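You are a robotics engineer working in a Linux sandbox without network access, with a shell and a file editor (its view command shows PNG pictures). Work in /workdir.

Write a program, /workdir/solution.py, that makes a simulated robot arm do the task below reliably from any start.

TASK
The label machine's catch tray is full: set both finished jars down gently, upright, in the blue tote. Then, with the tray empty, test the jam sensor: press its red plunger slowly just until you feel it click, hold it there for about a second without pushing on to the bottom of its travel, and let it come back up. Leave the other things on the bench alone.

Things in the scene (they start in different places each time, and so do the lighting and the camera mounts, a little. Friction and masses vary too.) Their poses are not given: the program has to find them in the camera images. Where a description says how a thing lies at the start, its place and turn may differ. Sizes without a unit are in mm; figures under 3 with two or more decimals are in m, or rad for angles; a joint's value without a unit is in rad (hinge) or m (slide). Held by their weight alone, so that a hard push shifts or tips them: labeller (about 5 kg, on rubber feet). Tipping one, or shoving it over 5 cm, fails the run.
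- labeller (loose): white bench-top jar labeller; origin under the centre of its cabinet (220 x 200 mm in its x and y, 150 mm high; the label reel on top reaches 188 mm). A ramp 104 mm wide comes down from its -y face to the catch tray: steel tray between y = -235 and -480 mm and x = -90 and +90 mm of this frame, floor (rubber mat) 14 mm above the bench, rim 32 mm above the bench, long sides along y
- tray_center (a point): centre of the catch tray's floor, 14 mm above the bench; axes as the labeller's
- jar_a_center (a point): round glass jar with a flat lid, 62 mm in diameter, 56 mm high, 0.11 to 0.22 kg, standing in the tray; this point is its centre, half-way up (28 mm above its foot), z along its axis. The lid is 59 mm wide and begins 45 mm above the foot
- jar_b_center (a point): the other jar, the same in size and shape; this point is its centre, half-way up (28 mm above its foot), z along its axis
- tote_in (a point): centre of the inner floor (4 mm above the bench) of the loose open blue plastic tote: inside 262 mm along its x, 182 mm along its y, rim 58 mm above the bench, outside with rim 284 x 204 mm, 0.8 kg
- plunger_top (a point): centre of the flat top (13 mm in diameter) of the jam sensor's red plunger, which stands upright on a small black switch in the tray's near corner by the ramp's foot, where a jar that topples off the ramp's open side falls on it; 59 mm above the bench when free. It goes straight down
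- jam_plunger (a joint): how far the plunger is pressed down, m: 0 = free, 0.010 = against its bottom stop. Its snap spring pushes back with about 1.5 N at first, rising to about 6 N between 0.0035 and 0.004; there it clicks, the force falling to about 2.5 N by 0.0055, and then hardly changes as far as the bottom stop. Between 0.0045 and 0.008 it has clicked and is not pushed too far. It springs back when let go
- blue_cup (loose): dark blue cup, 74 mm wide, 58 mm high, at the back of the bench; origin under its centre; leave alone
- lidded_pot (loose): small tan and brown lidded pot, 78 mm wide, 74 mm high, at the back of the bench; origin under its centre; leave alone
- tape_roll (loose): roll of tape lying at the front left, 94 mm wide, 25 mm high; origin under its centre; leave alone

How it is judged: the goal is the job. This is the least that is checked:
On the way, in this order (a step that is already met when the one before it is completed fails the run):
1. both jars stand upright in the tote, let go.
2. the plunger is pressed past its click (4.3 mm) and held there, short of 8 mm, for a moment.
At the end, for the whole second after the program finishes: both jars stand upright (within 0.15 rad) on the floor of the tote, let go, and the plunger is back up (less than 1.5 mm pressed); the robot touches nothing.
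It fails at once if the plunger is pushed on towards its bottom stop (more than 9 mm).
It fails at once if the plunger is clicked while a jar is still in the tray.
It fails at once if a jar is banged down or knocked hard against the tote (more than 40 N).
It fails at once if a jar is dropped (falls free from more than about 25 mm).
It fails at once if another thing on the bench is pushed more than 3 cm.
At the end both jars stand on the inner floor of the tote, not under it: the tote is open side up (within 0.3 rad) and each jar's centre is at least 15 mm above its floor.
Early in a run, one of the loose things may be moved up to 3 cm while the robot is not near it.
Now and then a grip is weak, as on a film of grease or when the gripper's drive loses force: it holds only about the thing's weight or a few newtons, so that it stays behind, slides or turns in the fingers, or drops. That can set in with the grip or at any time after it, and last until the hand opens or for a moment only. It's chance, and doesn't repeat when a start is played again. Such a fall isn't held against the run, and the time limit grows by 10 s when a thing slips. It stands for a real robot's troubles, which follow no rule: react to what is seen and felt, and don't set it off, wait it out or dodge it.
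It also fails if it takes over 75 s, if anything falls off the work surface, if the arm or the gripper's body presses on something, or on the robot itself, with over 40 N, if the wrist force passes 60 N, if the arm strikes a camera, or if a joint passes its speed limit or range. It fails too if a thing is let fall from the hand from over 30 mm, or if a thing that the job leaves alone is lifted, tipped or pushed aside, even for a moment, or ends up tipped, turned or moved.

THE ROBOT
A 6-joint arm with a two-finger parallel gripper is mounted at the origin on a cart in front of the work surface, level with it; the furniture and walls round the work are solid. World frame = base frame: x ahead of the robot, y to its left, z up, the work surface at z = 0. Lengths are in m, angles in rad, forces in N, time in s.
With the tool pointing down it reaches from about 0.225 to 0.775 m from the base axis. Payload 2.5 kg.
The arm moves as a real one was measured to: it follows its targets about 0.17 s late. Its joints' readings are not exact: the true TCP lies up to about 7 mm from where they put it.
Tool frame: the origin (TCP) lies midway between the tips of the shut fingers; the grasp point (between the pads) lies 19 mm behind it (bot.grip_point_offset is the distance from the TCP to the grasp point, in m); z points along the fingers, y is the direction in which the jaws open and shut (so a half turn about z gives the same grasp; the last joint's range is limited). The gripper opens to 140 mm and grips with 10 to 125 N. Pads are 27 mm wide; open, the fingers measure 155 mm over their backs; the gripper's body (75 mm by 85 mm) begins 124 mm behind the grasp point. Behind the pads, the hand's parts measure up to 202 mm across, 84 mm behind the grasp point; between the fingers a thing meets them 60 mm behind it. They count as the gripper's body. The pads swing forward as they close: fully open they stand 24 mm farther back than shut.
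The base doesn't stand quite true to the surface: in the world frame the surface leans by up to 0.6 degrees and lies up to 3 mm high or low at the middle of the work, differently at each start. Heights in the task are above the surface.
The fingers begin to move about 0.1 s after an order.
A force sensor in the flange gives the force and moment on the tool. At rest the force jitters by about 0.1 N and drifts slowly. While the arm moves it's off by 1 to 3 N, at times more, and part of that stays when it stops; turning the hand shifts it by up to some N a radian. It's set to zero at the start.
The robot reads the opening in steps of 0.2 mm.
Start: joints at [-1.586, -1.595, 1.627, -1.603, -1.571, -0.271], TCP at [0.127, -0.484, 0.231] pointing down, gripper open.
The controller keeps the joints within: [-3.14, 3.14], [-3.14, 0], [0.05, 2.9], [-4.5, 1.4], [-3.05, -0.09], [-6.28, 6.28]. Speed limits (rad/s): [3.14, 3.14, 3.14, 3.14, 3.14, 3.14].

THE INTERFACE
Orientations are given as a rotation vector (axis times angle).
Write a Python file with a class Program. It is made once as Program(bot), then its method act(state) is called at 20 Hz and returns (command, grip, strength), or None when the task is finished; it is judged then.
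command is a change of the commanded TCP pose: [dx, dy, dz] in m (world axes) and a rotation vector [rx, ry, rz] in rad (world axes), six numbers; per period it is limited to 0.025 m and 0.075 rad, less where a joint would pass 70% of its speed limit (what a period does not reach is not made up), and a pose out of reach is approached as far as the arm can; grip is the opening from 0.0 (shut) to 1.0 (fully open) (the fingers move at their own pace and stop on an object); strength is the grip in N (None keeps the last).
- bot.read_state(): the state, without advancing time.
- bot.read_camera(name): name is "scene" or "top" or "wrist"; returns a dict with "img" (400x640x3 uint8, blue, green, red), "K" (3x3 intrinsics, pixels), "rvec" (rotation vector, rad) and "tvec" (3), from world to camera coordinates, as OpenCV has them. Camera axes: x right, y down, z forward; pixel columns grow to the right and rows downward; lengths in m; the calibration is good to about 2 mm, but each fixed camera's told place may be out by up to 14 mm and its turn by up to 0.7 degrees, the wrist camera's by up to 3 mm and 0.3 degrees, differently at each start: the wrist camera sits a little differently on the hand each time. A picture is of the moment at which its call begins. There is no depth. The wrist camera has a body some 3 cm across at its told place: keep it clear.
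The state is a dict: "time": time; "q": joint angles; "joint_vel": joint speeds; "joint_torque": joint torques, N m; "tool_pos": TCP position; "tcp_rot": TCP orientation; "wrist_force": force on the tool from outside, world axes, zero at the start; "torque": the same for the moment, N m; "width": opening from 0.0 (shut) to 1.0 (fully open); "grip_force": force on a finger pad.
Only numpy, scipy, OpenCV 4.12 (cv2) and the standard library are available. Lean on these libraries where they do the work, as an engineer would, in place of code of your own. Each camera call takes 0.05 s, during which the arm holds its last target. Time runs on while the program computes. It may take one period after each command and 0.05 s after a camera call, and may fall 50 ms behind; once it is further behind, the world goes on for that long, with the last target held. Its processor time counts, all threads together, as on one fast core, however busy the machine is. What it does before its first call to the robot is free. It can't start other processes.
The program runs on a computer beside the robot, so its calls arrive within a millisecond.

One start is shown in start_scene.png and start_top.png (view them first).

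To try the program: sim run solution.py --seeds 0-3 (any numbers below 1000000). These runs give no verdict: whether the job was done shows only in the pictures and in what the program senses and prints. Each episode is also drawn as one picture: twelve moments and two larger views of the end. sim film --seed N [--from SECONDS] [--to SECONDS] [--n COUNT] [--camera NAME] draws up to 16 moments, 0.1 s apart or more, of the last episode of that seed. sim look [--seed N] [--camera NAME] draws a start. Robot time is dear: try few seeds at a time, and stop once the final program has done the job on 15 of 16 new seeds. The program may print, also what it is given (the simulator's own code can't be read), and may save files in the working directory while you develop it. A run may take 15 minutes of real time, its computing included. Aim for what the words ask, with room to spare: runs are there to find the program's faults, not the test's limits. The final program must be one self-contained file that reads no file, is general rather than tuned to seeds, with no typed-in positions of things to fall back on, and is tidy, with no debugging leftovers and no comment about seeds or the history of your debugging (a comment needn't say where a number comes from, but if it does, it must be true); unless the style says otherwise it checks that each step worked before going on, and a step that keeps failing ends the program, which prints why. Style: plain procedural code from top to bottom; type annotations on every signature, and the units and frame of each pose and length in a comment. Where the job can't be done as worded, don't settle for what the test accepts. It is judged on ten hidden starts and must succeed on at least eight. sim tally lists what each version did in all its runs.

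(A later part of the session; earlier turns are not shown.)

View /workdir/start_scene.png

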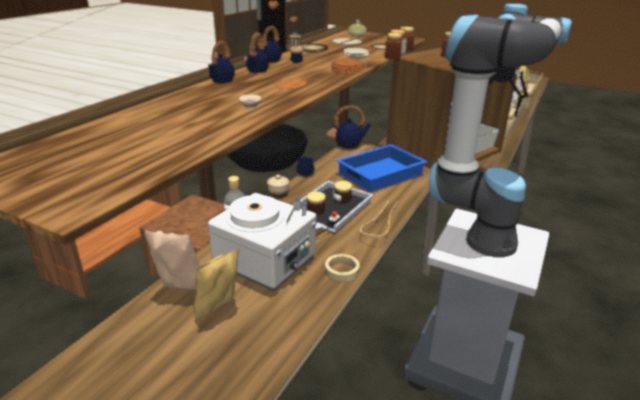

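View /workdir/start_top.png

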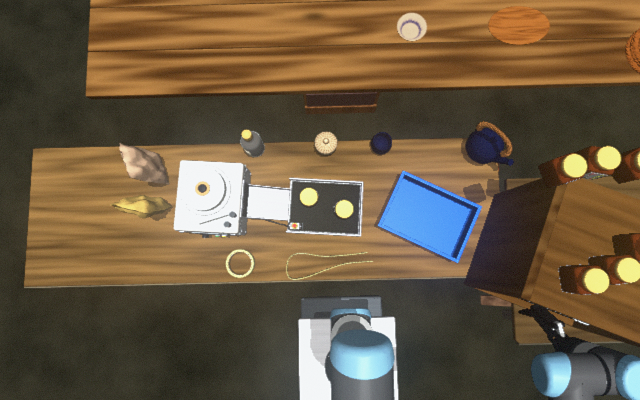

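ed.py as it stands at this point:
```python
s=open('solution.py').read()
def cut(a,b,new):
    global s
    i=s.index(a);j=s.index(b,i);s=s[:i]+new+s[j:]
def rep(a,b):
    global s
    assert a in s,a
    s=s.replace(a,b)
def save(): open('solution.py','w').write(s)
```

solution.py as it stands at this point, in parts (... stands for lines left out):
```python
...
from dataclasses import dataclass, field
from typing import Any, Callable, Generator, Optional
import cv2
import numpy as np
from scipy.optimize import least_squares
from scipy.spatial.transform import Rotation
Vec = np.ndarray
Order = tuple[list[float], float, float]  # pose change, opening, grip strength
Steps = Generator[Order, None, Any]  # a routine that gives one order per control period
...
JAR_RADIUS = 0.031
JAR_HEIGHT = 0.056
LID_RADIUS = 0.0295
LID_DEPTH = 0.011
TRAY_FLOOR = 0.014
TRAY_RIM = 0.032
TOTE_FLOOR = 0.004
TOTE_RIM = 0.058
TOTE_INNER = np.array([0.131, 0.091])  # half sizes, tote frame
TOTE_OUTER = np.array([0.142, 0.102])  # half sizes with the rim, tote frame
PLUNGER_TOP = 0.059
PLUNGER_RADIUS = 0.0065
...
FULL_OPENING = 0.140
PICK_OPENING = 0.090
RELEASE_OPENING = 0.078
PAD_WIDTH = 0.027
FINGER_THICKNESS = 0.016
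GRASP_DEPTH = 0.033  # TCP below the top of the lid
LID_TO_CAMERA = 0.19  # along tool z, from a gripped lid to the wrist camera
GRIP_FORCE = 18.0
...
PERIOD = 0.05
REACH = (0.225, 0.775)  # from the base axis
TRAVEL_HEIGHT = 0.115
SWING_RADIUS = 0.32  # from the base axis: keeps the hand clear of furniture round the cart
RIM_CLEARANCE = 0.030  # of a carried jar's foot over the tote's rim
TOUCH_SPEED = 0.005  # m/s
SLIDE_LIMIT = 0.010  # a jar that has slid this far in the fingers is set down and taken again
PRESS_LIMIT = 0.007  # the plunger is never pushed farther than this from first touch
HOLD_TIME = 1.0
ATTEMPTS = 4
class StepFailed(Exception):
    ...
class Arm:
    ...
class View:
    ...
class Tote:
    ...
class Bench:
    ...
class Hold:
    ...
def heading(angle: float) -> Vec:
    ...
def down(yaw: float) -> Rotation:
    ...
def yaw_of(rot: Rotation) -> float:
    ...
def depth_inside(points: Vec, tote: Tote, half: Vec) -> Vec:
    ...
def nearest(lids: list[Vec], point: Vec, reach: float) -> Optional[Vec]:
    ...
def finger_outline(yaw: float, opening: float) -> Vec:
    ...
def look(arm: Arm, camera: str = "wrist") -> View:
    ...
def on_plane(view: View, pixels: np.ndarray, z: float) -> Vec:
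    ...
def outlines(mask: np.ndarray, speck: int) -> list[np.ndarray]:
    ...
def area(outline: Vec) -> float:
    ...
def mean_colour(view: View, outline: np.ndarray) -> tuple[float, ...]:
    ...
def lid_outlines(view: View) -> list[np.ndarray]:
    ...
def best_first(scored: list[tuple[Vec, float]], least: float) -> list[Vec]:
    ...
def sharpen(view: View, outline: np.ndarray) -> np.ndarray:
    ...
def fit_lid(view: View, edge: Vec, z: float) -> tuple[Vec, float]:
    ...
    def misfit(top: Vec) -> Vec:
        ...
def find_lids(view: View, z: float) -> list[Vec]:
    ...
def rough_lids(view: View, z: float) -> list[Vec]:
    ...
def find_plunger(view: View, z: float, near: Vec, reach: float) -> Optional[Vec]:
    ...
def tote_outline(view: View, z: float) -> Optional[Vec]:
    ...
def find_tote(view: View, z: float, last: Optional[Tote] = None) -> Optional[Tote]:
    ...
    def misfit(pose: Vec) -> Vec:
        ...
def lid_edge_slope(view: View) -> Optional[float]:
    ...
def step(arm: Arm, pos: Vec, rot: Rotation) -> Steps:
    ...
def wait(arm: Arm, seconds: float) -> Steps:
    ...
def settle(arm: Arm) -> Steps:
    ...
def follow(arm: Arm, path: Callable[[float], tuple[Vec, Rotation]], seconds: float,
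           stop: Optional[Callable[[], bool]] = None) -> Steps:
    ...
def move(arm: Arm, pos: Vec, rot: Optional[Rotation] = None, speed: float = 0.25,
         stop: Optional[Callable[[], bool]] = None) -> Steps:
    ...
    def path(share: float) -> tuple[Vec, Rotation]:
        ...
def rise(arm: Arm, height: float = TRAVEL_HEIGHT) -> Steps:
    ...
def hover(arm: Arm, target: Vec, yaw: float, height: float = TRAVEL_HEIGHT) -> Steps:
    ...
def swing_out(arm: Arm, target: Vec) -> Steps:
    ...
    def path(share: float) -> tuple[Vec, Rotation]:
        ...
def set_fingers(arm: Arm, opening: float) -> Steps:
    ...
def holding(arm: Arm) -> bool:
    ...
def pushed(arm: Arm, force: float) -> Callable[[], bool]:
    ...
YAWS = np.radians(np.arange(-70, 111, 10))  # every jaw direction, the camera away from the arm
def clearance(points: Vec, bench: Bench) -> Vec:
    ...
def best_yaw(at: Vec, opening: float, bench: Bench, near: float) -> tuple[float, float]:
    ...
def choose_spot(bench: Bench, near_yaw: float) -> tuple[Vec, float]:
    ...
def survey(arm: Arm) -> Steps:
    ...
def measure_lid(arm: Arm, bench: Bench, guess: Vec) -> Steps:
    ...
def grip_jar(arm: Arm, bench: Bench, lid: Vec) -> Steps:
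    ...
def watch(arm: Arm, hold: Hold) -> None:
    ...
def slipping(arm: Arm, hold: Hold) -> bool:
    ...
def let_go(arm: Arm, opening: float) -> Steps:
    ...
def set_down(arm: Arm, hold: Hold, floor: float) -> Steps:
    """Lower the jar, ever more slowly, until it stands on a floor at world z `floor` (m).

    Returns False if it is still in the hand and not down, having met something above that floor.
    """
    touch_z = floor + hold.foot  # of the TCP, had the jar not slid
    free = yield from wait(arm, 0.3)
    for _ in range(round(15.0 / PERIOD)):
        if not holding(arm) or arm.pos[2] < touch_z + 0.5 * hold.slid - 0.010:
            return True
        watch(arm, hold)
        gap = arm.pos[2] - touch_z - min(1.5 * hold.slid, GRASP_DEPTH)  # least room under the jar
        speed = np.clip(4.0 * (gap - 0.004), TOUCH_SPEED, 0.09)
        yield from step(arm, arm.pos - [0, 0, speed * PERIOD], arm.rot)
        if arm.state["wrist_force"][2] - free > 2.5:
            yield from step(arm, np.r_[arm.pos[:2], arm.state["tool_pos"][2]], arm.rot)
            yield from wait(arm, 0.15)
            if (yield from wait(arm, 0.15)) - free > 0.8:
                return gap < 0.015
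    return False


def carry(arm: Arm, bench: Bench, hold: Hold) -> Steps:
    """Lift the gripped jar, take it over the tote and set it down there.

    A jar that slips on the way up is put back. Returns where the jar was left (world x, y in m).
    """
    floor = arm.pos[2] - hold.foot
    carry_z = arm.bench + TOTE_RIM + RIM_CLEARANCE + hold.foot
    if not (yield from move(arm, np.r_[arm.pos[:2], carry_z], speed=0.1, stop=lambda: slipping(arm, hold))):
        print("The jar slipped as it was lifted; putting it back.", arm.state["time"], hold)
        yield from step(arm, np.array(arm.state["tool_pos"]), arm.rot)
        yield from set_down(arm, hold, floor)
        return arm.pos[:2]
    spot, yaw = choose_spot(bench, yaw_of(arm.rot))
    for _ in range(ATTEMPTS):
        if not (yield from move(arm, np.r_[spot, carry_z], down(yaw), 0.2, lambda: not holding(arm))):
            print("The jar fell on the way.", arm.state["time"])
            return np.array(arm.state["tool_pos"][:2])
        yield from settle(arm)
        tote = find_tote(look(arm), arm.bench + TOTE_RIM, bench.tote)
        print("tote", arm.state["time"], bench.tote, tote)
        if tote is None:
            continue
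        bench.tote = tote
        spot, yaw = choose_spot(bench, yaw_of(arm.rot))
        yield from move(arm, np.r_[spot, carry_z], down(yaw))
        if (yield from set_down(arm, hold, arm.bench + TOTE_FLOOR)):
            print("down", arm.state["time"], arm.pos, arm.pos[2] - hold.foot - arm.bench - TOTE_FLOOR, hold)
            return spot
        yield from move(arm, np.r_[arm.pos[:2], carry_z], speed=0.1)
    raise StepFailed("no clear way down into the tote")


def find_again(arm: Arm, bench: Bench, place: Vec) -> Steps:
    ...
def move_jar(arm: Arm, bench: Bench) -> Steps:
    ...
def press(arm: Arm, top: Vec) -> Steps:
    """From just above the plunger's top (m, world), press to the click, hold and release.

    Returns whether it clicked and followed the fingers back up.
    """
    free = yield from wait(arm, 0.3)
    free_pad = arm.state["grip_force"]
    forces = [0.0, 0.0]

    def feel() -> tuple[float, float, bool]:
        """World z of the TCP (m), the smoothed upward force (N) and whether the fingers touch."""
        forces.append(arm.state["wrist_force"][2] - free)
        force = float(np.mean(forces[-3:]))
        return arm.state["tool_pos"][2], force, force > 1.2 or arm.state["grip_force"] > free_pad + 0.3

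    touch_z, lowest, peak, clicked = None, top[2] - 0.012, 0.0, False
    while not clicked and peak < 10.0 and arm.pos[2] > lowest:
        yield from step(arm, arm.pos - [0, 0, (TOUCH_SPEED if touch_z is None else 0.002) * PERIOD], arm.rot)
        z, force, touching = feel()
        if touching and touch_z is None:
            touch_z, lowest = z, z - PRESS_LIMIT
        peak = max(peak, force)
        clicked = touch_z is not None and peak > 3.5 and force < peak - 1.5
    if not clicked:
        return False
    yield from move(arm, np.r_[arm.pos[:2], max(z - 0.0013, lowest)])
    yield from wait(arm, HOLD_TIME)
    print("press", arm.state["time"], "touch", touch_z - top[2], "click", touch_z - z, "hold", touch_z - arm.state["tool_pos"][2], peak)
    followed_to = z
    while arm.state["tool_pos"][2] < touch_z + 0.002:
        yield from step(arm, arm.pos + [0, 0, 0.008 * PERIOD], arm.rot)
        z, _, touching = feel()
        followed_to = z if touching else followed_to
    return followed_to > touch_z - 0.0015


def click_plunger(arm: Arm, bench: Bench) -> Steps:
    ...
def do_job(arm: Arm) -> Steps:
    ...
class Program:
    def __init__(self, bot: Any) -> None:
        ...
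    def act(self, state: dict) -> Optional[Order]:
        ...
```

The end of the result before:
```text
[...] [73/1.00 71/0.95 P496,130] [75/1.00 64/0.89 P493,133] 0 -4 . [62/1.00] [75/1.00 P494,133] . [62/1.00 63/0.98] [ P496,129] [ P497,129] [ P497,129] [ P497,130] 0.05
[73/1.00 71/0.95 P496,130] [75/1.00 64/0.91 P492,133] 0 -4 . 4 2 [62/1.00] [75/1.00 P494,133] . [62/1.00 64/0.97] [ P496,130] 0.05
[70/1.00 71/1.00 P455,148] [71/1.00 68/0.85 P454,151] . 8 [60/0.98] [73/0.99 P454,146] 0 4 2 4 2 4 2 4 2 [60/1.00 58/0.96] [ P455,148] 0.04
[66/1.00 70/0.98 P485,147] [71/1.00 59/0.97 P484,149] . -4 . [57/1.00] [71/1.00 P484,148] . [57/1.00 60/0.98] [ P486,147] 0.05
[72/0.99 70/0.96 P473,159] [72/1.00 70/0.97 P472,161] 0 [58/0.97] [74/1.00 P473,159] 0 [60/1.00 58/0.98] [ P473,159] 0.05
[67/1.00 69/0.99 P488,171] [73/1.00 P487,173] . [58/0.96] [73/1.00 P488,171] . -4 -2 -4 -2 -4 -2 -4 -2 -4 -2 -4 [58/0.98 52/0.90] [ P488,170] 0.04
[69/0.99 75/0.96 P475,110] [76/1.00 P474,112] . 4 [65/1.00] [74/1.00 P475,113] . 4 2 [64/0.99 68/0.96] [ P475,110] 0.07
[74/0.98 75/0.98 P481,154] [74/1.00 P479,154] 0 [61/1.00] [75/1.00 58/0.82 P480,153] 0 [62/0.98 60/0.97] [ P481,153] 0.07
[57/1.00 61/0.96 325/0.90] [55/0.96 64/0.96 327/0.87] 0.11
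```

```bash
cd /workdir; python3 - <<'E'
from ed import *
import re,ed
ed.s=re.sub(r'\n *print\("(tote|down|lid|left|plunger)",.*','',ed.s)
rep('putting it back.", arm.state["time"], hold)','putting it back.")')
rep('on the way.", arm.state["time"])','on the way; looking for it.")')
cut('    print("press"','    followed_to = z','''    print(f"Click felt {1000 * (touch_z - z):.1f} mm down after a peak of {peak:.1f} N; "
          f"held at {1000 * (touch_z - arm.state['tool_pos'][2]):.1f} mm.")
''')
rep('''    for _ in range(round(15.0 / PERIOD)):''','''    blocked_by = arm.state["time"] + 15.0
    while arm.state["time"] < blocked_by:''')
ed.s=ed.s.replace('blocked_by','deadline')
save()
E
cat solution.py; awk 'length>118' solution.py
```

```text
"""Move both jars from the labeller's catch tray into the tote, then click the jam sensor.

Lengths are in m, angles in rad, forces in N and times in s. Positions are in the world (base)
frame unless a comment names another. A yaw is the heading of the tool's x axis (the side that
carries the wrist camera) about world z, with the fingers pointing down.
"""
from dataclasses import dataclass, field
from typing import Any, Callable, Generator, Optional

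import cv2
import numpy as np
from scipy.optimize import least_squares
from scipy.spatial.transform import Rotation

Vec = np.ndarray
Order = tuple[list[float], float, float]  # pose change, opening, grip strength
Steps = Generator[Order, None, Any]  # a routine that gives one order per control period

# Sizes of things (m); heights are above the bench.
JAR_RADIUS = 0.031
JAR_HEIGHT = 0.056
LID_RADIUS = 0.0295
LID_DEPTH = 0.011
TRAY_FLOOR = 0.014
TRAY_RIM = 0.032
TOTE_FLOOR = 0.004
TOTE_RIM = 0.058
TOTE_INNER = np.array([0.131, 0.091])  # half sizes, tote frame
TOTE_OUTER = np.array([0.142, 0.102])  # half sizes with the rim, tote frame
PLUNGER_TOP = 0.059
PLUNGER_RADIUS = 0.0065

# The hand (m, N).
FULL_OPENING = 0.140
PICK_OPENING = 0.090
RELEASE_OPENING = 0.078
PAD_WIDTH = 0.027
FINGER_THICKNESS = 0.016
GRASP_DEPTH = 0.033  # TCP below the top of the lid
LID_TO_CAMERA = 0.19  # along tool z, from a gripped lid to the wrist camera
GRIP_FORCE = 18.0

# Motion (m, s); heights are those of the TCP above the bench.
PERIOD = 0.05
REACH = (0.225, 0.775)  # from the base axis
TRAVEL_HEIGHT = 0.115
SWING_RADIUS = 0.32  # from the base axis: keeps the hand clear of furniture round the cart
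RIM_CLEARANCE = 0.030  # of a carried jar's foot over the tote's rim
TOUCH_SPEED = 0.005  # m/s
SLIDE_LIMIT = 0.010  # a jar that has slid this far in the fingers is set down and taken again
PRESS_LIMIT = 0.007  # the plunger is never pushed farther than this from first touch
HOLD_TIME = 1.0
ATTEMPTS = 4


class StepFailed(Exception):
    """A step could not be done; the message says why."""


@dataclass
class Arm:
    """The robot, its latest state and what it was last told."""
    bot: Any
    state: dict
    pos: Vec  # commanded TCP position, m, world
    rot: Rotation  # commanded TCP orientation, world
    opening: float = FULL_OPENING  # commanded gap between the pads, m
    bench: float = 0.0  # world z of the bench as last measured, m


@dataclass
class View:
    """A picture and the place it was taken from."""
    hsv: np.ndarray  # hue in degrees, saturation and value from 0 to 1
    red: np.ndarray  # red channel from 0 to 1: lids are bright in it; jars, tray and tote dark
    origin: Vec  # camera centre, m, world
    to_ray: np.ndarray  # 3x3, from a homogeneous pixel to a world direction
    tool_pos: Vec  # TCP position at that moment, m, world
    tool_rot: Rotation  # TCP orientation at that moment, world


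@dataclass
class Tote:
    centre: Vec  # x, y in m, world
    yaw: float  # heading of its long axis, rad, world


@dataclass
class Bench:
    """Where the things were last seen."""
    tote: Tote
    waiting: list[Vec]  # lid centres of jars still to move, m, world
    placed: list[Vec] = field(default_factory=list)  # lid centres of jars in the tote, m, world
    plunger: Optional[Vec] = None  # centre of its top, m, world


@dataclass
class Hold:
    """How a jar sits in the fingers."""
    foot: float  # of the jar below the TCP when gripped, m
    slope: float  # lid_edge_slope when gripped
    slid: float = 0.0  # how far the lid seems to have moved since, m
    next_look: float = 0.0  # time, s


# ---------------------------------------------------------------- geometry

def heading(angle: float) -> Vec:
    """Horizontal unit vector (world x, y) at an angle in rad."""
    return np.array([np.cos(angle), np.sin(angle)])


def down(yaw: float) -> Rotation:
    """World orientation of the tool pointing down at a yaw in rad."""
    return Rotation.from_euler("xz", [np.pi, yaw])


def yaw_of(rot: Rotation) -> float:
    """Yaw in rad of a world tool orientation."""
    axis = rot.apply([1.0, 0.0, 0.0])
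    return float(np.arctan2(axis[1], axis[0]))


def depth_inside(points: Vec, tote: Tote, half: Vec) -> Vec:
    """How far (m) world points lie inside the tote's rectangle of the given half sizes (m)."""
    axes = np.array([heading(tote.yaw), heading(tote.yaw + np.pi / 2)])
    return (half - np.abs((points[..., :2] - tote.centre) @ axes.T)).min(axis=-1)


def nearest(lids: list[Vec], point: Vec, reach: float) -> Optional[Vec]:
    """The lid closest to a world point, if it lies within `reach` (m) of it horizontally."""
    close = [lid for lid in lids if np.linalg.norm(lid[:2] - point[:2]) < reach]
    return min(close, key=lambda lid: np.linalg.norm(lid[:2] - point[:2]), default=None)


def finger_outline(yaw: float, opening: float) -> Vec:
    """Points on the outline of both fingers seen from above: m from the TCP, world x, y."""
    local = [(along, side * (opening / 2 + out))
             for along in (-PAD_WIDTH / 2, 0.0, PAD_WIDTH / 2)
             for out in (0.0, FINGER_THICKNESS) for side in (-1, 1)]
    return np.array(local) @ np.array([heading(yaw), heading(yaw + np.pi / 2)])


# ---------------------------------------------------------------- vision

def look(arm: Arm, camera: str = "wrist") -> View:
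    """Take a picture."""
    state = arm.bot.read_state()
    shot = arm.bot.read_camera(camera)
    to_world = cv2.Rodrigues(np.asarray(shot["rvec"], float))[0].T
    smooth = cv2.GaussianBlur(shot["img"].astype(np.float32) / 255, (3, 3), 0)
    return View(cv2.cvtColor(smooth, cv2.COLOR_BGR2HSV), cv2.extractChannel(smooth, 2),
                -to_world @ np.ravel(shot["tvec"]), to_world @ np.linalg.inv(shot["K"]),
                state["tool_pos"], Rotation.from_rotvec(state["tcp_rot"]))


def on_plane(view: View, pixels: np.ndarray, z: float) -> Vec:
    """World x, y (m) at which the rays through the pixels meet the level plane at world z (m)."""
    pixels = pixels.reshape(-1, 2)
    rays = np.c_[pixels, np.ones(len(pixels))] @ view.to_ray.T
    return view.origin[:2] + rays[:, :2] * (z - view.origin[2]) / rays[:, 2:]


def outlines(mask: np.ndarray, speck: int) -> list[np.ndarray]:
    """Pixel outlines of the blobs in a mask, without parts thinner than `speck` pixels."""
    kernel = cv2.getStructuringElement(cv2.MORPH_ELLIPSE, (speck, speck))
    mask = cv2.morphologyEx(mask, cv2.MORPH_OPEN, kernel)
    return list(cv2.findContours(mask, cv2.RETR_LIST, cv2.CHAIN_APPROX_NONE)[0])


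def area(outline: Vec) -> float:
    """Area in square m inside an outline given in m."""
    return cv2.contourArea(outline.astype(np.float32))


def mean_colour(view: View, outline: np.ndarray) -> tuple[float, ...]:
    """Mean hue, saturation and value inside a pixel outline."""
    blob = cv2.drawContours(np.zeros(view.hsv.shape[:2], np.uint8), [outline], 0, 255, cv2.FILLED)
    return cv2.mean(view.hsv, blob)


def lid_outlines(view: View) -> list[np.ndarray]:
    """Pixel outlines that may be lids, from several masks: shadow and glare change their colour."""
    masks = [cv2.inRange(view.hsv, (hue, 0.18, 0.38), (75.0, 0.8, 1.0)) for hue in (42.0, 36.0, 30.0)]
    masks += [cv2.inRange(view.red, level, 1.0) for level in (0.5, 0.66)]
    return [outline for mask in masks for outline in outlines(mask, 7)]


def best_first(scored: list[tuple[Vec, float]], least: float) -> list[Vec]:
    """Of scored lid centres (m, world), the best for each jar if it scores over `least`."""
    lids: list[Vec] = []
    for lid, score in sorted(scored, key=lambda item: -item[1]):
        if score > least and nearest(lids, lid, JAR_RADIUS) is None:
            lids.append(lid)
    return lids


def sharpen(view: View, outline: np.ndarray) -> np.ndarray:
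    """Move a round blob's outline (pixels) radially to where the brightness falls fastest."""
    points = outline[::2, 0].astype(np.float32)
    outward = points - points.mean(axis=0)
    outward /= np.linalg.norm(outward, axis=1, keepdims=True) + 1e-6
    offsets = np.arange(-5.0, 4.1, 0.25, dtype=np.float32)
    samples = points[:, None] + offsets[:, None] * outward[:, None]
    profiles = cv2.remap(view.red, samples, None, cv2.INTER_LINEAR)
    steepest = np.argmax(profiles[:, :-6] - profiles[:, 6:], axis=1) + 3
    return samples[np.arange(len(points)), steepest]


def fit_lid(view: View, edge: Vec, z: float) -> tuple[Vec, float]:
    """Fit an upright lid to an outline (world x, y in m) laid on the plane at world z (m).

    Returns the centre of its top (m, world) and the share of the outline that fits.
    """
    eye = view.origin

    def misfit(top: Vec) -> Vec:
        gaps = []
        for level in (top[2], top[2] - LID_DEPTH):
            scale = (eye[2] - z) / (eye[2] - level)
            centre = eye[:2] + (top[:2] - eye[:2]) * scale
            gaps.append(np.linalg.norm(edge - centre, axis=1) - LID_RADIUS * scale)
        return np.minimum(*gaps)

    fit = least_squares(misfit, [*edge.mean(axis=0), z], loss="cauchy", f_scale=0.001, max_nfev=30)
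    return fit.x, float(np.mean(np.abs(fit.fun) < 0.0015))


def find_lids(view: View, z: float) -> list[Vec]:
    """Centres (m, world) of the whole, upright lids at about world z (m)."""
    fits = [fit_lid(view, on_plane(view, sharpen(view, outline), z), z) for outline in lid_outlines(view)
            if 0.7 < area(on_plane(view, outline, z)) / (np.pi * LID_RADIUS ** 2) < 1.4]
    return best_first(fits, 0.75)


def rough_lids(view: View, z: float) -> list[Vec]:
    """Centres (m, world) of lids at world z (m) seen from afar: coloured discs on the grey tray."""
    chroma = view.hsv[..., 1] * view.hsv[..., 2]
    found = []
    for outline in lid_outlines(view):
        edge = on_plane(view, outline, z)
        centre, radius = cv2.minEnclosingCircle(edge.astype(np.float32))
        if (0.8 < radius / LID_RADIUS < 1.2 and area(edge) > 0.7 * np.pi * radius ** 2
                and REACH[0] < np.linalg.norm(centre) < REACH[1]):
            middle = outline.mean(axis=0)
            rings = [(middle + scale * (outline - middle)).astype(np.float32) for scale in (0.6, 1.5)]
            inside, outside = (np.median(cv2.remap(chroma, ring, None, cv2.INTER_LINEAR)) for ring in rings)
            found.append((np.r_[centre, z], inside - outside))
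    return best_first(found, 0.1)


def find_plunger(view: View, z: float, near: Vec, reach: float) -> Optional[Vec]:
    """Centre (m, world) of the plunger's top at world z (m), within `reach` (m) of `near`."""
    red = (cv2.inRange(view.hsv, (0.0, 0.3, 0.25), (14.0, 1.0, 1.0))
           | cv2.inRange(view.hsv, (345.0, 0.3, 0.25), (360.0, 1.0, 1.0)))
    found = []
    for outline in outlines(red, 5):
        edge = on_plane(view, outline, z)
        middle = edge.mean(axis=0)
        if (0.55 < area(edge) / (np.pi * PLUNGER_RADIUS ** 2) < 2.6
                and np.linalg.norm(middle - near[:2]) < reach):
            # The plunger's side shows towards the camera, so its top is the blob's far end.
            away = middle - view.origin[:2]
            away /= np.linalg.norm(away)
            top = middle + away * (((edge - middle) @ away).max() - PLUNGER_RADIUS)
            found.append((mean_colour(view, outline)[2], np.r_[top, z]))
    return max(found, key=lambda item: item[0])[1] if found else None


def tote_outline(view: View, z: float) -> Optional[Vec]:
    """Outer edge (world x, y in m) of the largest blue blob, laid on the plane at world z (m)."""
    blobs = outlines(cv2.inRange(view.hsv, (195.0, 0.42, 0.22), (228.0, 1.0, 1.0)), 3)
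    if not blobs:
        return None
    blob = max(blobs, key=cv2.contourArea)
    hull = cv2.convexHull(blob)
    rows, columns = view.hsv.shape[:2]
    outer = [(u, v) for u, v in blob[::3, 0].tolist()
             if 1 < u < columns - 2 and 1 < v < rows - 2 and cv2.pointPolygonTest(hull, (u, v), True) < 3]
    return on_plane(view, np.array(outer), z) if len(outer) > 30 else None


def find_tote(view: View, z: float, last: Optional[Tote] = None) -> Optional[Tote]:
    """Fit the tote's rim at world z (m); a partly hidden tote needs its last known pose."""
    edge = tote_outline(view, z)
    if edge is None:
        return None
    if last is None:
        centre, (length, breadth), degrees = cv2.minAreaRect(edge.astype(np.float32))
        last = Tote(np.array(centre), np.radians(degrees + (90 if length < breadth else 0)))

    def misfit(pose: Vec) -> Vec:
        return np.r_[depth_inside(edge, Tote(pose[:2], pose[2]), TOTE_OUTER), 0.1 * (pose[:2] - last.centre)]

    fit = least_squares(misfit, [*last.centre, last.yaw], loss="soft_l1", f_scale=0.002, max_nfev=40)
    return Tote(fit.x[:2], fit.x[2]) if np.mean(np.abs(fit.fun) < 0.008) > 0.7 else None


def lid_edge_slope(view: View) -> Optional[float]:
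    """Slope (across over down) of the wrist camera's ray to the near edge of the lid in the hand.

    That edge shows against the dark jar whatever lies below. None if no lid is seen there.
    """
    eye = view.tool_rot.inv().apply(view.origin - view.tool_pos)  # m, tool frame
    offsets = np.arange(0.0, 0.05, 0.0005)  # tool x, m, in the plane of a freshly gripped lid
    points = view.tool_pos + view.tool_rot.apply(np.c_[offsets, 0 * offsets, 0 * offsets - GRASP_DEPTH])
    pixels = (points - view.origin) @ np.linalg.inv(view.to_ray).T
    pixels = (pixels[None, :, :2] / pixels[None, :, 2:]).astype(np.float32)
    profile = cv2.remap(view.red, pixels, None, cv2.INTER_LINEAR)[0]
    fall = profile[:-4] - profile[4:]
    edges = np.flatnonzero((fall > 0.1) & (profile[4:] < 0.5))  # a shadow on the lid is less dark
    if profile[0] < 0.4 or len(edges) == 0:
        return None
    edge = offsets[edges[0] + np.argmax(fall[edges[0]:edges[0] + 6]) + 2]
    return float((eye[0] - edge) / (-eye[2] - GRASP_DEPTH))


# ---------------------------------------------------------------- motion

def step(arm: Arm, pos: Vec, rot: Rotation) -> Steps:
    """One period's order towards a world TCP pose (m), cut to what a period allows."""
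    shift, turn = pos - arm.pos, (rot * arm.rot.inv()).as_rotvec()
    share = 1 / max(1.0, np.linalg.norm(shift) / 0.024, np.linalg.norm(turn) / 0.072)
    arm.pos = arm.pos + share * shift
    arm.rot = Rotation.from_rotvec(share * turn) * arm.rot
    yield [*(share * shift), *(share * turn)], arm.opening / FULL_OPENING, GRIP_FORCE


def wait(arm: Arm, seconds: float) -> Steps:
    """Hold still; returns the mean upward force on the tool, N."""
    forces = []
    for _ in range(round(seconds / PERIOD)):
        yield from step(arm, arm.pos, arm.rot)
        forces.append(arm.state["wrist_force"][2])
    return float(np.mean(forces))


def settle(arm: Arm) -> Steps:
    """Wait until the arm has caught up with its target."""
    for _ in range(20):
        yield from step(arm, arm.pos, arm.rot)
        lag = np.linalg.norm(arm.state["tool_pos"] - arm.pos)
        if lag < 0.001 and np.abs(arm.state["joint_vel"]).max() < 0.02:
< truncated lines 344-387 >
...  """Draw the hand in towards the base, then swing it round until it faces a world point (m)."""
    start, height = np.arctan2(arm.pos[1], arm.pos[0]), arm.pos[2]
    turn = np.arctan2(target[1], target[0]) - start
    yield from move(arm, np.r_[SWING_RADIUS * heading(start), height])
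    start_yaw = yaw_of(arm.rot)

    def path(share: float) -> tuple[Vec, Rotation]:
        return np.r_[SWING_RADIUS * heading(start + share * turn), height], down(start_yaw + share * turn)

    yield from follow(arm, path, max(abs(turn) / 0.9, 0.2))


def set_fingers(arm: Arm, opening: float) -> Steps:
    """Order an opening (m) and wait until the fingers have stopped."""
    arm.opening = opening
    yield from wait(arm, 0.2)
    for _ in range(30):
        before = arm.state["width"]
        yield from wait(arm, 0.1)
        if abs(arm.state["width"] - before) < 0.003:
            return


def holding(arm: Arm) -> bool:
    """Whether the pads stand a jar's width apart."""
    return 0.050 < arm.state["width"] * FULL_OPENING < 0.070


def pushed(arm: Arm, force: float) -> Callable[[], bool]:
    """A test for the wrist force having changed by `force` (N) from what it is now."""
    free = np.array(arm.state["wrist_force"])
    return lambda: bool(np.linalg.norm(arm.state["wrist_force"] - free) > force)


# ---------------------------------------------------------------- planning

YAWS = np.radians(np.arange(-70, 111, 10))  # every jaw direction, the camera away from the arm


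def clearance(points: Vec, bench: Bench) -> Vec:
    """Distance (m) of world points from the tote's walls, the other jar and the jam sensor."""
    room = np.maximum(depth_inside(points, bench.tote, TOTE_INNER), -depth_inside(points, bench.tote, TOTE_OUTER))
    for jar in bench.waiting + bench.placed:
        room = np.minimum(room, np.linalg.norm(points - jar[:2], axis=-1) - JAR_RADIUS)
    if bench.plunger is not None:
        room = np.minimum(room, np.linalg.norm(points - bench.plunger[:2], axis=-1) - 0.02)
    return room


def best_yaw(at: Vec, opening: float, bench: Bench, near: float) -> tuple[float, float]:
    """The yaw close to `near` (rad) that leaves room for the fingers at a world point, and that room (m)."""
    fingers = at[:2] + np.array([finger_outline(yaw, opening) for yaw in YAWS])
    room = clearance(fingers, bench).min(axis=1)
    best = np.argmax(np.minimum(room, 0.02) - 0.004 * np.abs(YAWS - near))
    return float(YAWS[best]), float(room[best])


def choose_spot(bench: Bench, near_yaw: float) -> tuple[Vec, float]:
    """A free spot in the tote (world x, y in m) and the yaw (rad) to set a jar down with.

    Spots towards the robot's left are preferred: the forearm trails on the hand's right, where
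    furniture stands beside the bench. The first jar's spot leaves a good one for the second.
    """
    tote = bench.tote
    grid = np.mgrid[-0.084:0.085:0.007, -0.044:0.045:0.011].reshape(2, -1).T  # m, tote frame
    spots = tote.centre + grid @ np.array([heading(tote.yaw), heading(tote.yaw + np.pi / 2)])
    fingers = spots[:, None, None] + np.array([finger_outline(yaw, RELEASE_OPENING) for yaw in YAWS])
    finger_room = clearance(fingers, bench).min(axis=2)
    jar_room = clearance(spots, bench) - JAR_RADIUS
    score = np.minimum(np.minimum(finger_room.max(axis=1), jar_room), 0.016) + 0.1 * spots[:, 1]
    if not bench.placed:
        apart = np.linalg.norm(spots[:, None] - spots, axis=2) > 2 * JAR_RADIUS + 0.02
        partner = np.where(apart, score, -np.inf).max(axis=1)
        score = np.minimum(score, partner) - 0.001 * spots[:, 1]
    spot = spots[np.argmax(score)]
    return spot, best_yaw(spot, RELEASE_OPENING, bench, near_yaw)[0]


# ---------------------------------------------------------------- the job

def survey(arm: Arm) -> Steps:
    """Find tote and jars from above, then the plunger from close by. Returns the Bench."""
    lid_z = TRAY_FLOOR + JAR_HEIGHT
    for _ in range(ATTEMPTS):
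        view = look(arm, "top")
        tote = find_tote(view, TOTE_RIM)
        lids = rough_lids(view, lid_z)
        if tote is not None and len(lids) >= 2:
            break
        yield from wait(arm, 0.2)
    else:
        raise StepFailed("the top camera does not show the tote and two jars")
    bench = Bench(tote, lids[:2])
    middle = np.mean(bench.waiting, axis=0)
    arm.opening = PICK_OPENING
    yield from swing_out(arm, tote.centre)
    for height in (0.14, 0.18, 0.22):
        yield from hover(arm, middle, 0.0, height)
        view = look(arm)
        lids = [lid for lid in find_lids(view, lid_z) if np.linalg.norm(lid[:2] - middle[:2]) < 0.14]
        bench.plunger = find_plunger(view, PLUNGER_TOP, middle, 0.24)
        if len(lids) == 2 and bench.plunger is not None:
            bench.waiting = sorted(lids, key=lambda lid: np.linalg.norm(lid[:2] - tote.centre))
            return bench
    raise StepFailed("the wrist camera does not show two jars and the plunger in the tray")


def measure_lid(arm: Arm, bench: Bench, guess: Vec) -> Steps:
    """Look straight down on the lid near a world point (m). Returns its centre (m, world) or None."""
    yaw = best_yaw(guess, PICK_OPENING, bench, yaw_of(arm.rot))[0]
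    for _ in range(3):
        yield from hover(arm, guess, yaw)
        lids = find_lids(look(arm), guess[2])
        lid = nearest(lids, guess, 0.045)
        if lid is None:
            yaw -= np.copysign(0.4, yaw)  # moves the hand's shadow
        elif np.linalg.norm(lid[:2] - guess[:2]) > 0.02:
            guess = np.r_[lid[:2], guess[2]]
        else:
            rest = [other for other in lids if other is not lid]
            for index, jar in enumerate(bench.waiting):
                seen = nearest(rest, jar, 0.045)
                bench.waiting[index] = jar if seen is None else np.r_[seen[:2], jar[2]]
            return lid
    return None


def grip_jar(arm: Arm, bench: Bench, lid: Vec) -> Steps:
    """Close the fingers on the jar with its lid at a world point (m). Returns the Hold, or None."""
    yaw = best_yaw(lid, PICK_OPENING, bench, yaw_of(arm.rot))[0]
    z = max(lid[2] - GRASP_DEPTH, arm.bench + TRAY_RIM)
    yield from move(arm, np.r_[lid[:2], lid[2] + 0.015], down(yaw))
    if (yield from move(arm, np.r_[lid[:2], z], speed=0.06, stop=pushed(arm, 10.0))):
        yield from settle(arm)
        yield from set_fingers(arm, 0.0)
        slope = lid_edge_slope(look(arm))
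        if holding(arm) and slope is not None:
            return Hold(JAR_HEIGHT - (lid[2] - z), slope)
    print("The grip did not take; trying again.")
    yield from let_go(arm, PICK_OPENING)
    return None


def watch(arm: Arm, hold: Hold) -> None:
    """Every few periods, look how far the jar has slid or turned in the fingers."""
    if arm.state["time"] >= hold.next_look:
        hold.next_look = arm.state["time"] + 0.2
        slope = lid_edge_slope(look(arm))
        seen = GRASP_DEPTH if slope is None else abs(hold.slope / slope - 1) * LID_TO_CAMERA
        hold.slid = min(seen, GRASP_DEPTH)


def slipping(arm: Arm, hold: Hold) -> bool:
    """Whether the grip has gone slack, or the jar has left it or moved far in it."""
    watch(arm, hold)
    return not holding(arm) or arm.state["grip_force"] < 0.4 * GRIP_FORCE or hold.slid > SLIDE_LIMIT


def let_go(arm: Arm, opening: float) -> Steps:
    """Open to `opening` (m) and go back up."""
    yield from set_fingers(arm, opening)
    yield from rise(arm)
    arm.opening = PICK_OPENING


def set_down(arm: Arm, hold: Hold, floor: float) -> Steps:
    """Lower the jar, ever more slowly, until it stands on a floor at world z `floor` (m).

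    Returns False if it is still in the hand and not down, having met something above that floor.
    """
    touch_z = floor + hold.foot  # of the TCP, had the jar not slid
    free = yield from wait(arm, 0.3)
    deadline = arm.state["time"] + 15.0
    while arm.state["time"] < deadline:
        if not holding(arm) or arm.pos[2] < touch_z + 0.5 * hold.slid - 0.010:
            return True
        watch(arm, hold)
        gap = arm.pos[2] - touch_z - min(1.5 * hold.slid, GRASP_DEPTH)  # least room under the jar
        speed = np.clip(4.0 * (gap - 0.004), TOUCH_SPEED, 0.09)
        yield from step(arm, arm.pos - [0, 0, speed * PERIOD], arm.rot)
        if arm.state["wrist_force"][2] - free > 2.5:
            yield from step(arm, np.r_[arm.pos[:2], arm.state["tool_pos"][2]], arm.rot)
            yield from wait(arm, 0.15)
            if (yield from wait(arm, 0.15)) - free > 0.8:
                return gap < 0.015
    return False


def carry(arm: Arm, bench: Bench, hold: Hold) -> Steps:
    """Lift the gripped jar, take it over the tote and set it down there.

    A jar that slips on the way up is put back. Returns where the jar was left (world x, y in m).
    """
    floor = arm.pos[2] - hold.foot
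    carry_z = arm.bench + TOTE_RIM + RIM_CLEARANCE + hold.foot
    if not (yield from move(arm, np.r_[arm.pos[:2], carry_z], speed=0.1, stop=lambda: slipping(arm, hold))):
        print("The jar slipped as it was lifted; putting it back.")
        yield from step(arm, np.array(arm.state["tool_pos"]), arm.rot)
        yield from set_down(arm, hold, floor)
        return arm.pos[:2]
    spot, yaw = choose_spot(bench, yaw_of(arm.rot))
    for _ in range(ATTEMPTS):
        if not (yield from move(arm, np.r_[spot, carry_z], down(yaw), 0.2, lambda: not holding(arm))):
            print("The jar fell on the way; looking for it.")
            return np.array(arm.state["tool_pos"][:2])
        yield from settle(arm)
        tote = find_tote(look(arm), arm.bench + TOTE_RIM, bench.tote)
        if tote is None:
            continue
        bench.tote = tote
        spot, yaw = choose_spot(bench, yaw_of(arm.rot))
        yield from move(arm, np.r_[spot, carry_z], down(yaw))
        if (yield from set_down(arm, hold, arm.bench + TOTE_FLOOR)):
            return spot
        yield from move(arm, np.r_[arm.pos[:2], carry_z], speed=0.1)
    raise StepFailed("no clear way down into the tote")


def find_again(arm: Arm, bench: Bench, place: Vec) -> Steps:
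    """Find the jar just left near world x, y (m). Returns its lid's centre (m, world) or None."""
    z = arm.bench + TOTE_FLOOR + JAR_HEIGHT
    for height in (TRAVEL_HEIGHT, 0.18, 0.25):
        yield from move(arm, np.r_[place, arm.bench + height])
        yield from settle(arm)
        lids = [lid for lid in find_lids(look(arm), z) if nearest(bench.waiting + bench.placed, lid, 0.04) is None]
        lid = nearest(lids, place, 0.2)
        if lid is not None:
            return lid
    return None


def move_jar(arm: Arm, bench: Bench) -> Steps:
    """Put the next jar in the tote and see that it stands there."""
    guess = bench.waiting.pop(0)
    for attempt in range(ATTEMPTS):
        lid = yield from measure_lid(arm, bench, guess)
        if lid is None:
            raise StepFailed("a jar is not to be seen standing where it was")
        if attempt == 0:
            arm.bench = lid[2] - JAR_HEIGHT - TRAY_FLOOR
        hold = yield from grip_jar(arm, bench, lid)
        if hold is None:
            continue
        place = yield from carry(arm, bench, hold)
        yield from let_go(arm, RELEASE_OPENING)
        guess = yield from find_again(arm, bench, place)
        if guess is None:
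            raise StepFailed("a jar that left the hand is not to be seen upright")
        if depth_inside(guess, bench.tote, TOTE_INNER) > JAR_RADIUS - 0.012 and guess[2] < arm.bench + TOTE_RIM + 0.018:
            bench.placed.append(guess)
            return
    raise StepFailed("a jar kept slipping from the fingers")


def press(arm: Arm, top: Vec) -> Steps:
    """From just above the plunger's top (m, world), press to the click, hold and release.

    Returns whether it clicked and followed the fingers back up.
    """
    free = yield from wait(arm, 0.3)
    free_pad = arm.state["grip_force"]
    forces = [0.0, 0.0]

    def feel() -> tuple[float, float, bool]:
        """World z of the TCP (m), the smoothed upward force (N) and whether the fingers touch."""
        forces.append(arm.state["wrist_force"][2] - free)
        force = float(np.mean(forces[-3:]))
        return arm.state["tool_pos"][2], force, force > 1.2 or arm.state["grip_force"] > free_pad + 0.3

    touch_z, lowest, peak, clicked = None, top[2] - 0.012, 0.0, False
    while not clicked and peak < 10.0 and arm.pos[2] > lowest:
        yield from step(arm, arm.pos - [0, 0, (TOUCH_SPEED if touch_z is None else 0.002) * PERIOD], arm.rot)
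        z, force, touching = feel()
        if touching and touch_z is None:
            touch_z, lowest = z, z - PRESS_LIMIT
        peak = max(peak, force)
        clicked = touch_z is not None and peak > 3.5 and force < peak - 1.5
    if not clicked:
        return False
    yield from move(arm, np.r_[arm.pos[:2], max(z - 0.0013, lowest)])
    yield from wait(arm, HOLD_TIME)
    print(f"Click felt {1000 * (touch_z - z):.1f} mm down after a peak of {peak:.1f} N; "
          f"held at {1000 * (touch_z - arm.state['tool_pos'][2]):.1f} mm.")
    followed_to = z
    while arm.state["tool_pos"][2] < touch_z + 0.002:
        yield from step(arm, arm.pos + [0, 0, 0.008 * PERIOD], arm.rot)
        z, _, touching = feel()
        followed_to = z if touching else followed_to
    return followed_to > touch_z - 0.0015


def click_plunger(arm: Arm, bench: Bench) -> Steps:
    """Find the plunger afresh and test it with the shut fingertips."""
    arm.opening = 0.0
    z = arm.bench + PLUNGER_TOP
    for attempt in range(ATTEMPTS):
        yield from hover(arm, bench.plunger, 0.3 * attempt)
        top = find_plunger(look(arm), z, bench.plunger, 0.06)
        if top is None:
            continue
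        yield from move(arm, top + [0, 0, 0.025])
        yield from move(arm, top + [0, 0, 0.012], speed=0.04)
        yield from settle(arm)
        worked = yield from press(arm, top)
        yield from rise(arm)
        if worked:
            yield from settle(arm)
            return
    raise StepFailed("the plunger was not felt to click and come back up")


def do_job(arm: Arm) -> Steps:
    try:
        bench = yield from survey(arm)
        while bench.waiting:
            yield from move_jar(arm, bench)
        yield from click_plunger(arm, bench)
        print("Done: both jars are in the tote and the jam sensor clicked.")
    except StepFailed as reason:
        print(f"Stopped: {reason}.")


class Program:
    def __init__(self, bot: Any) -> None:
        state = bot.read_state()
        self.arm = Arm(bot, state, np.array(state["tool_pos"]), Rotation.from_rotvec(state["tcp_rot"]))
        self.orders = do_job(self.arm)

    def act(self, state: dict) -> Optional[Order]:
        self.arm.state = state
        return next(self.orders, None)
        if depth_inside(guess, bench.tote, TOTE_INNER) > JAR_RADIUS - 0.012 and guess[2] < arm.bench + TOTE_RIM + 0.018:
```

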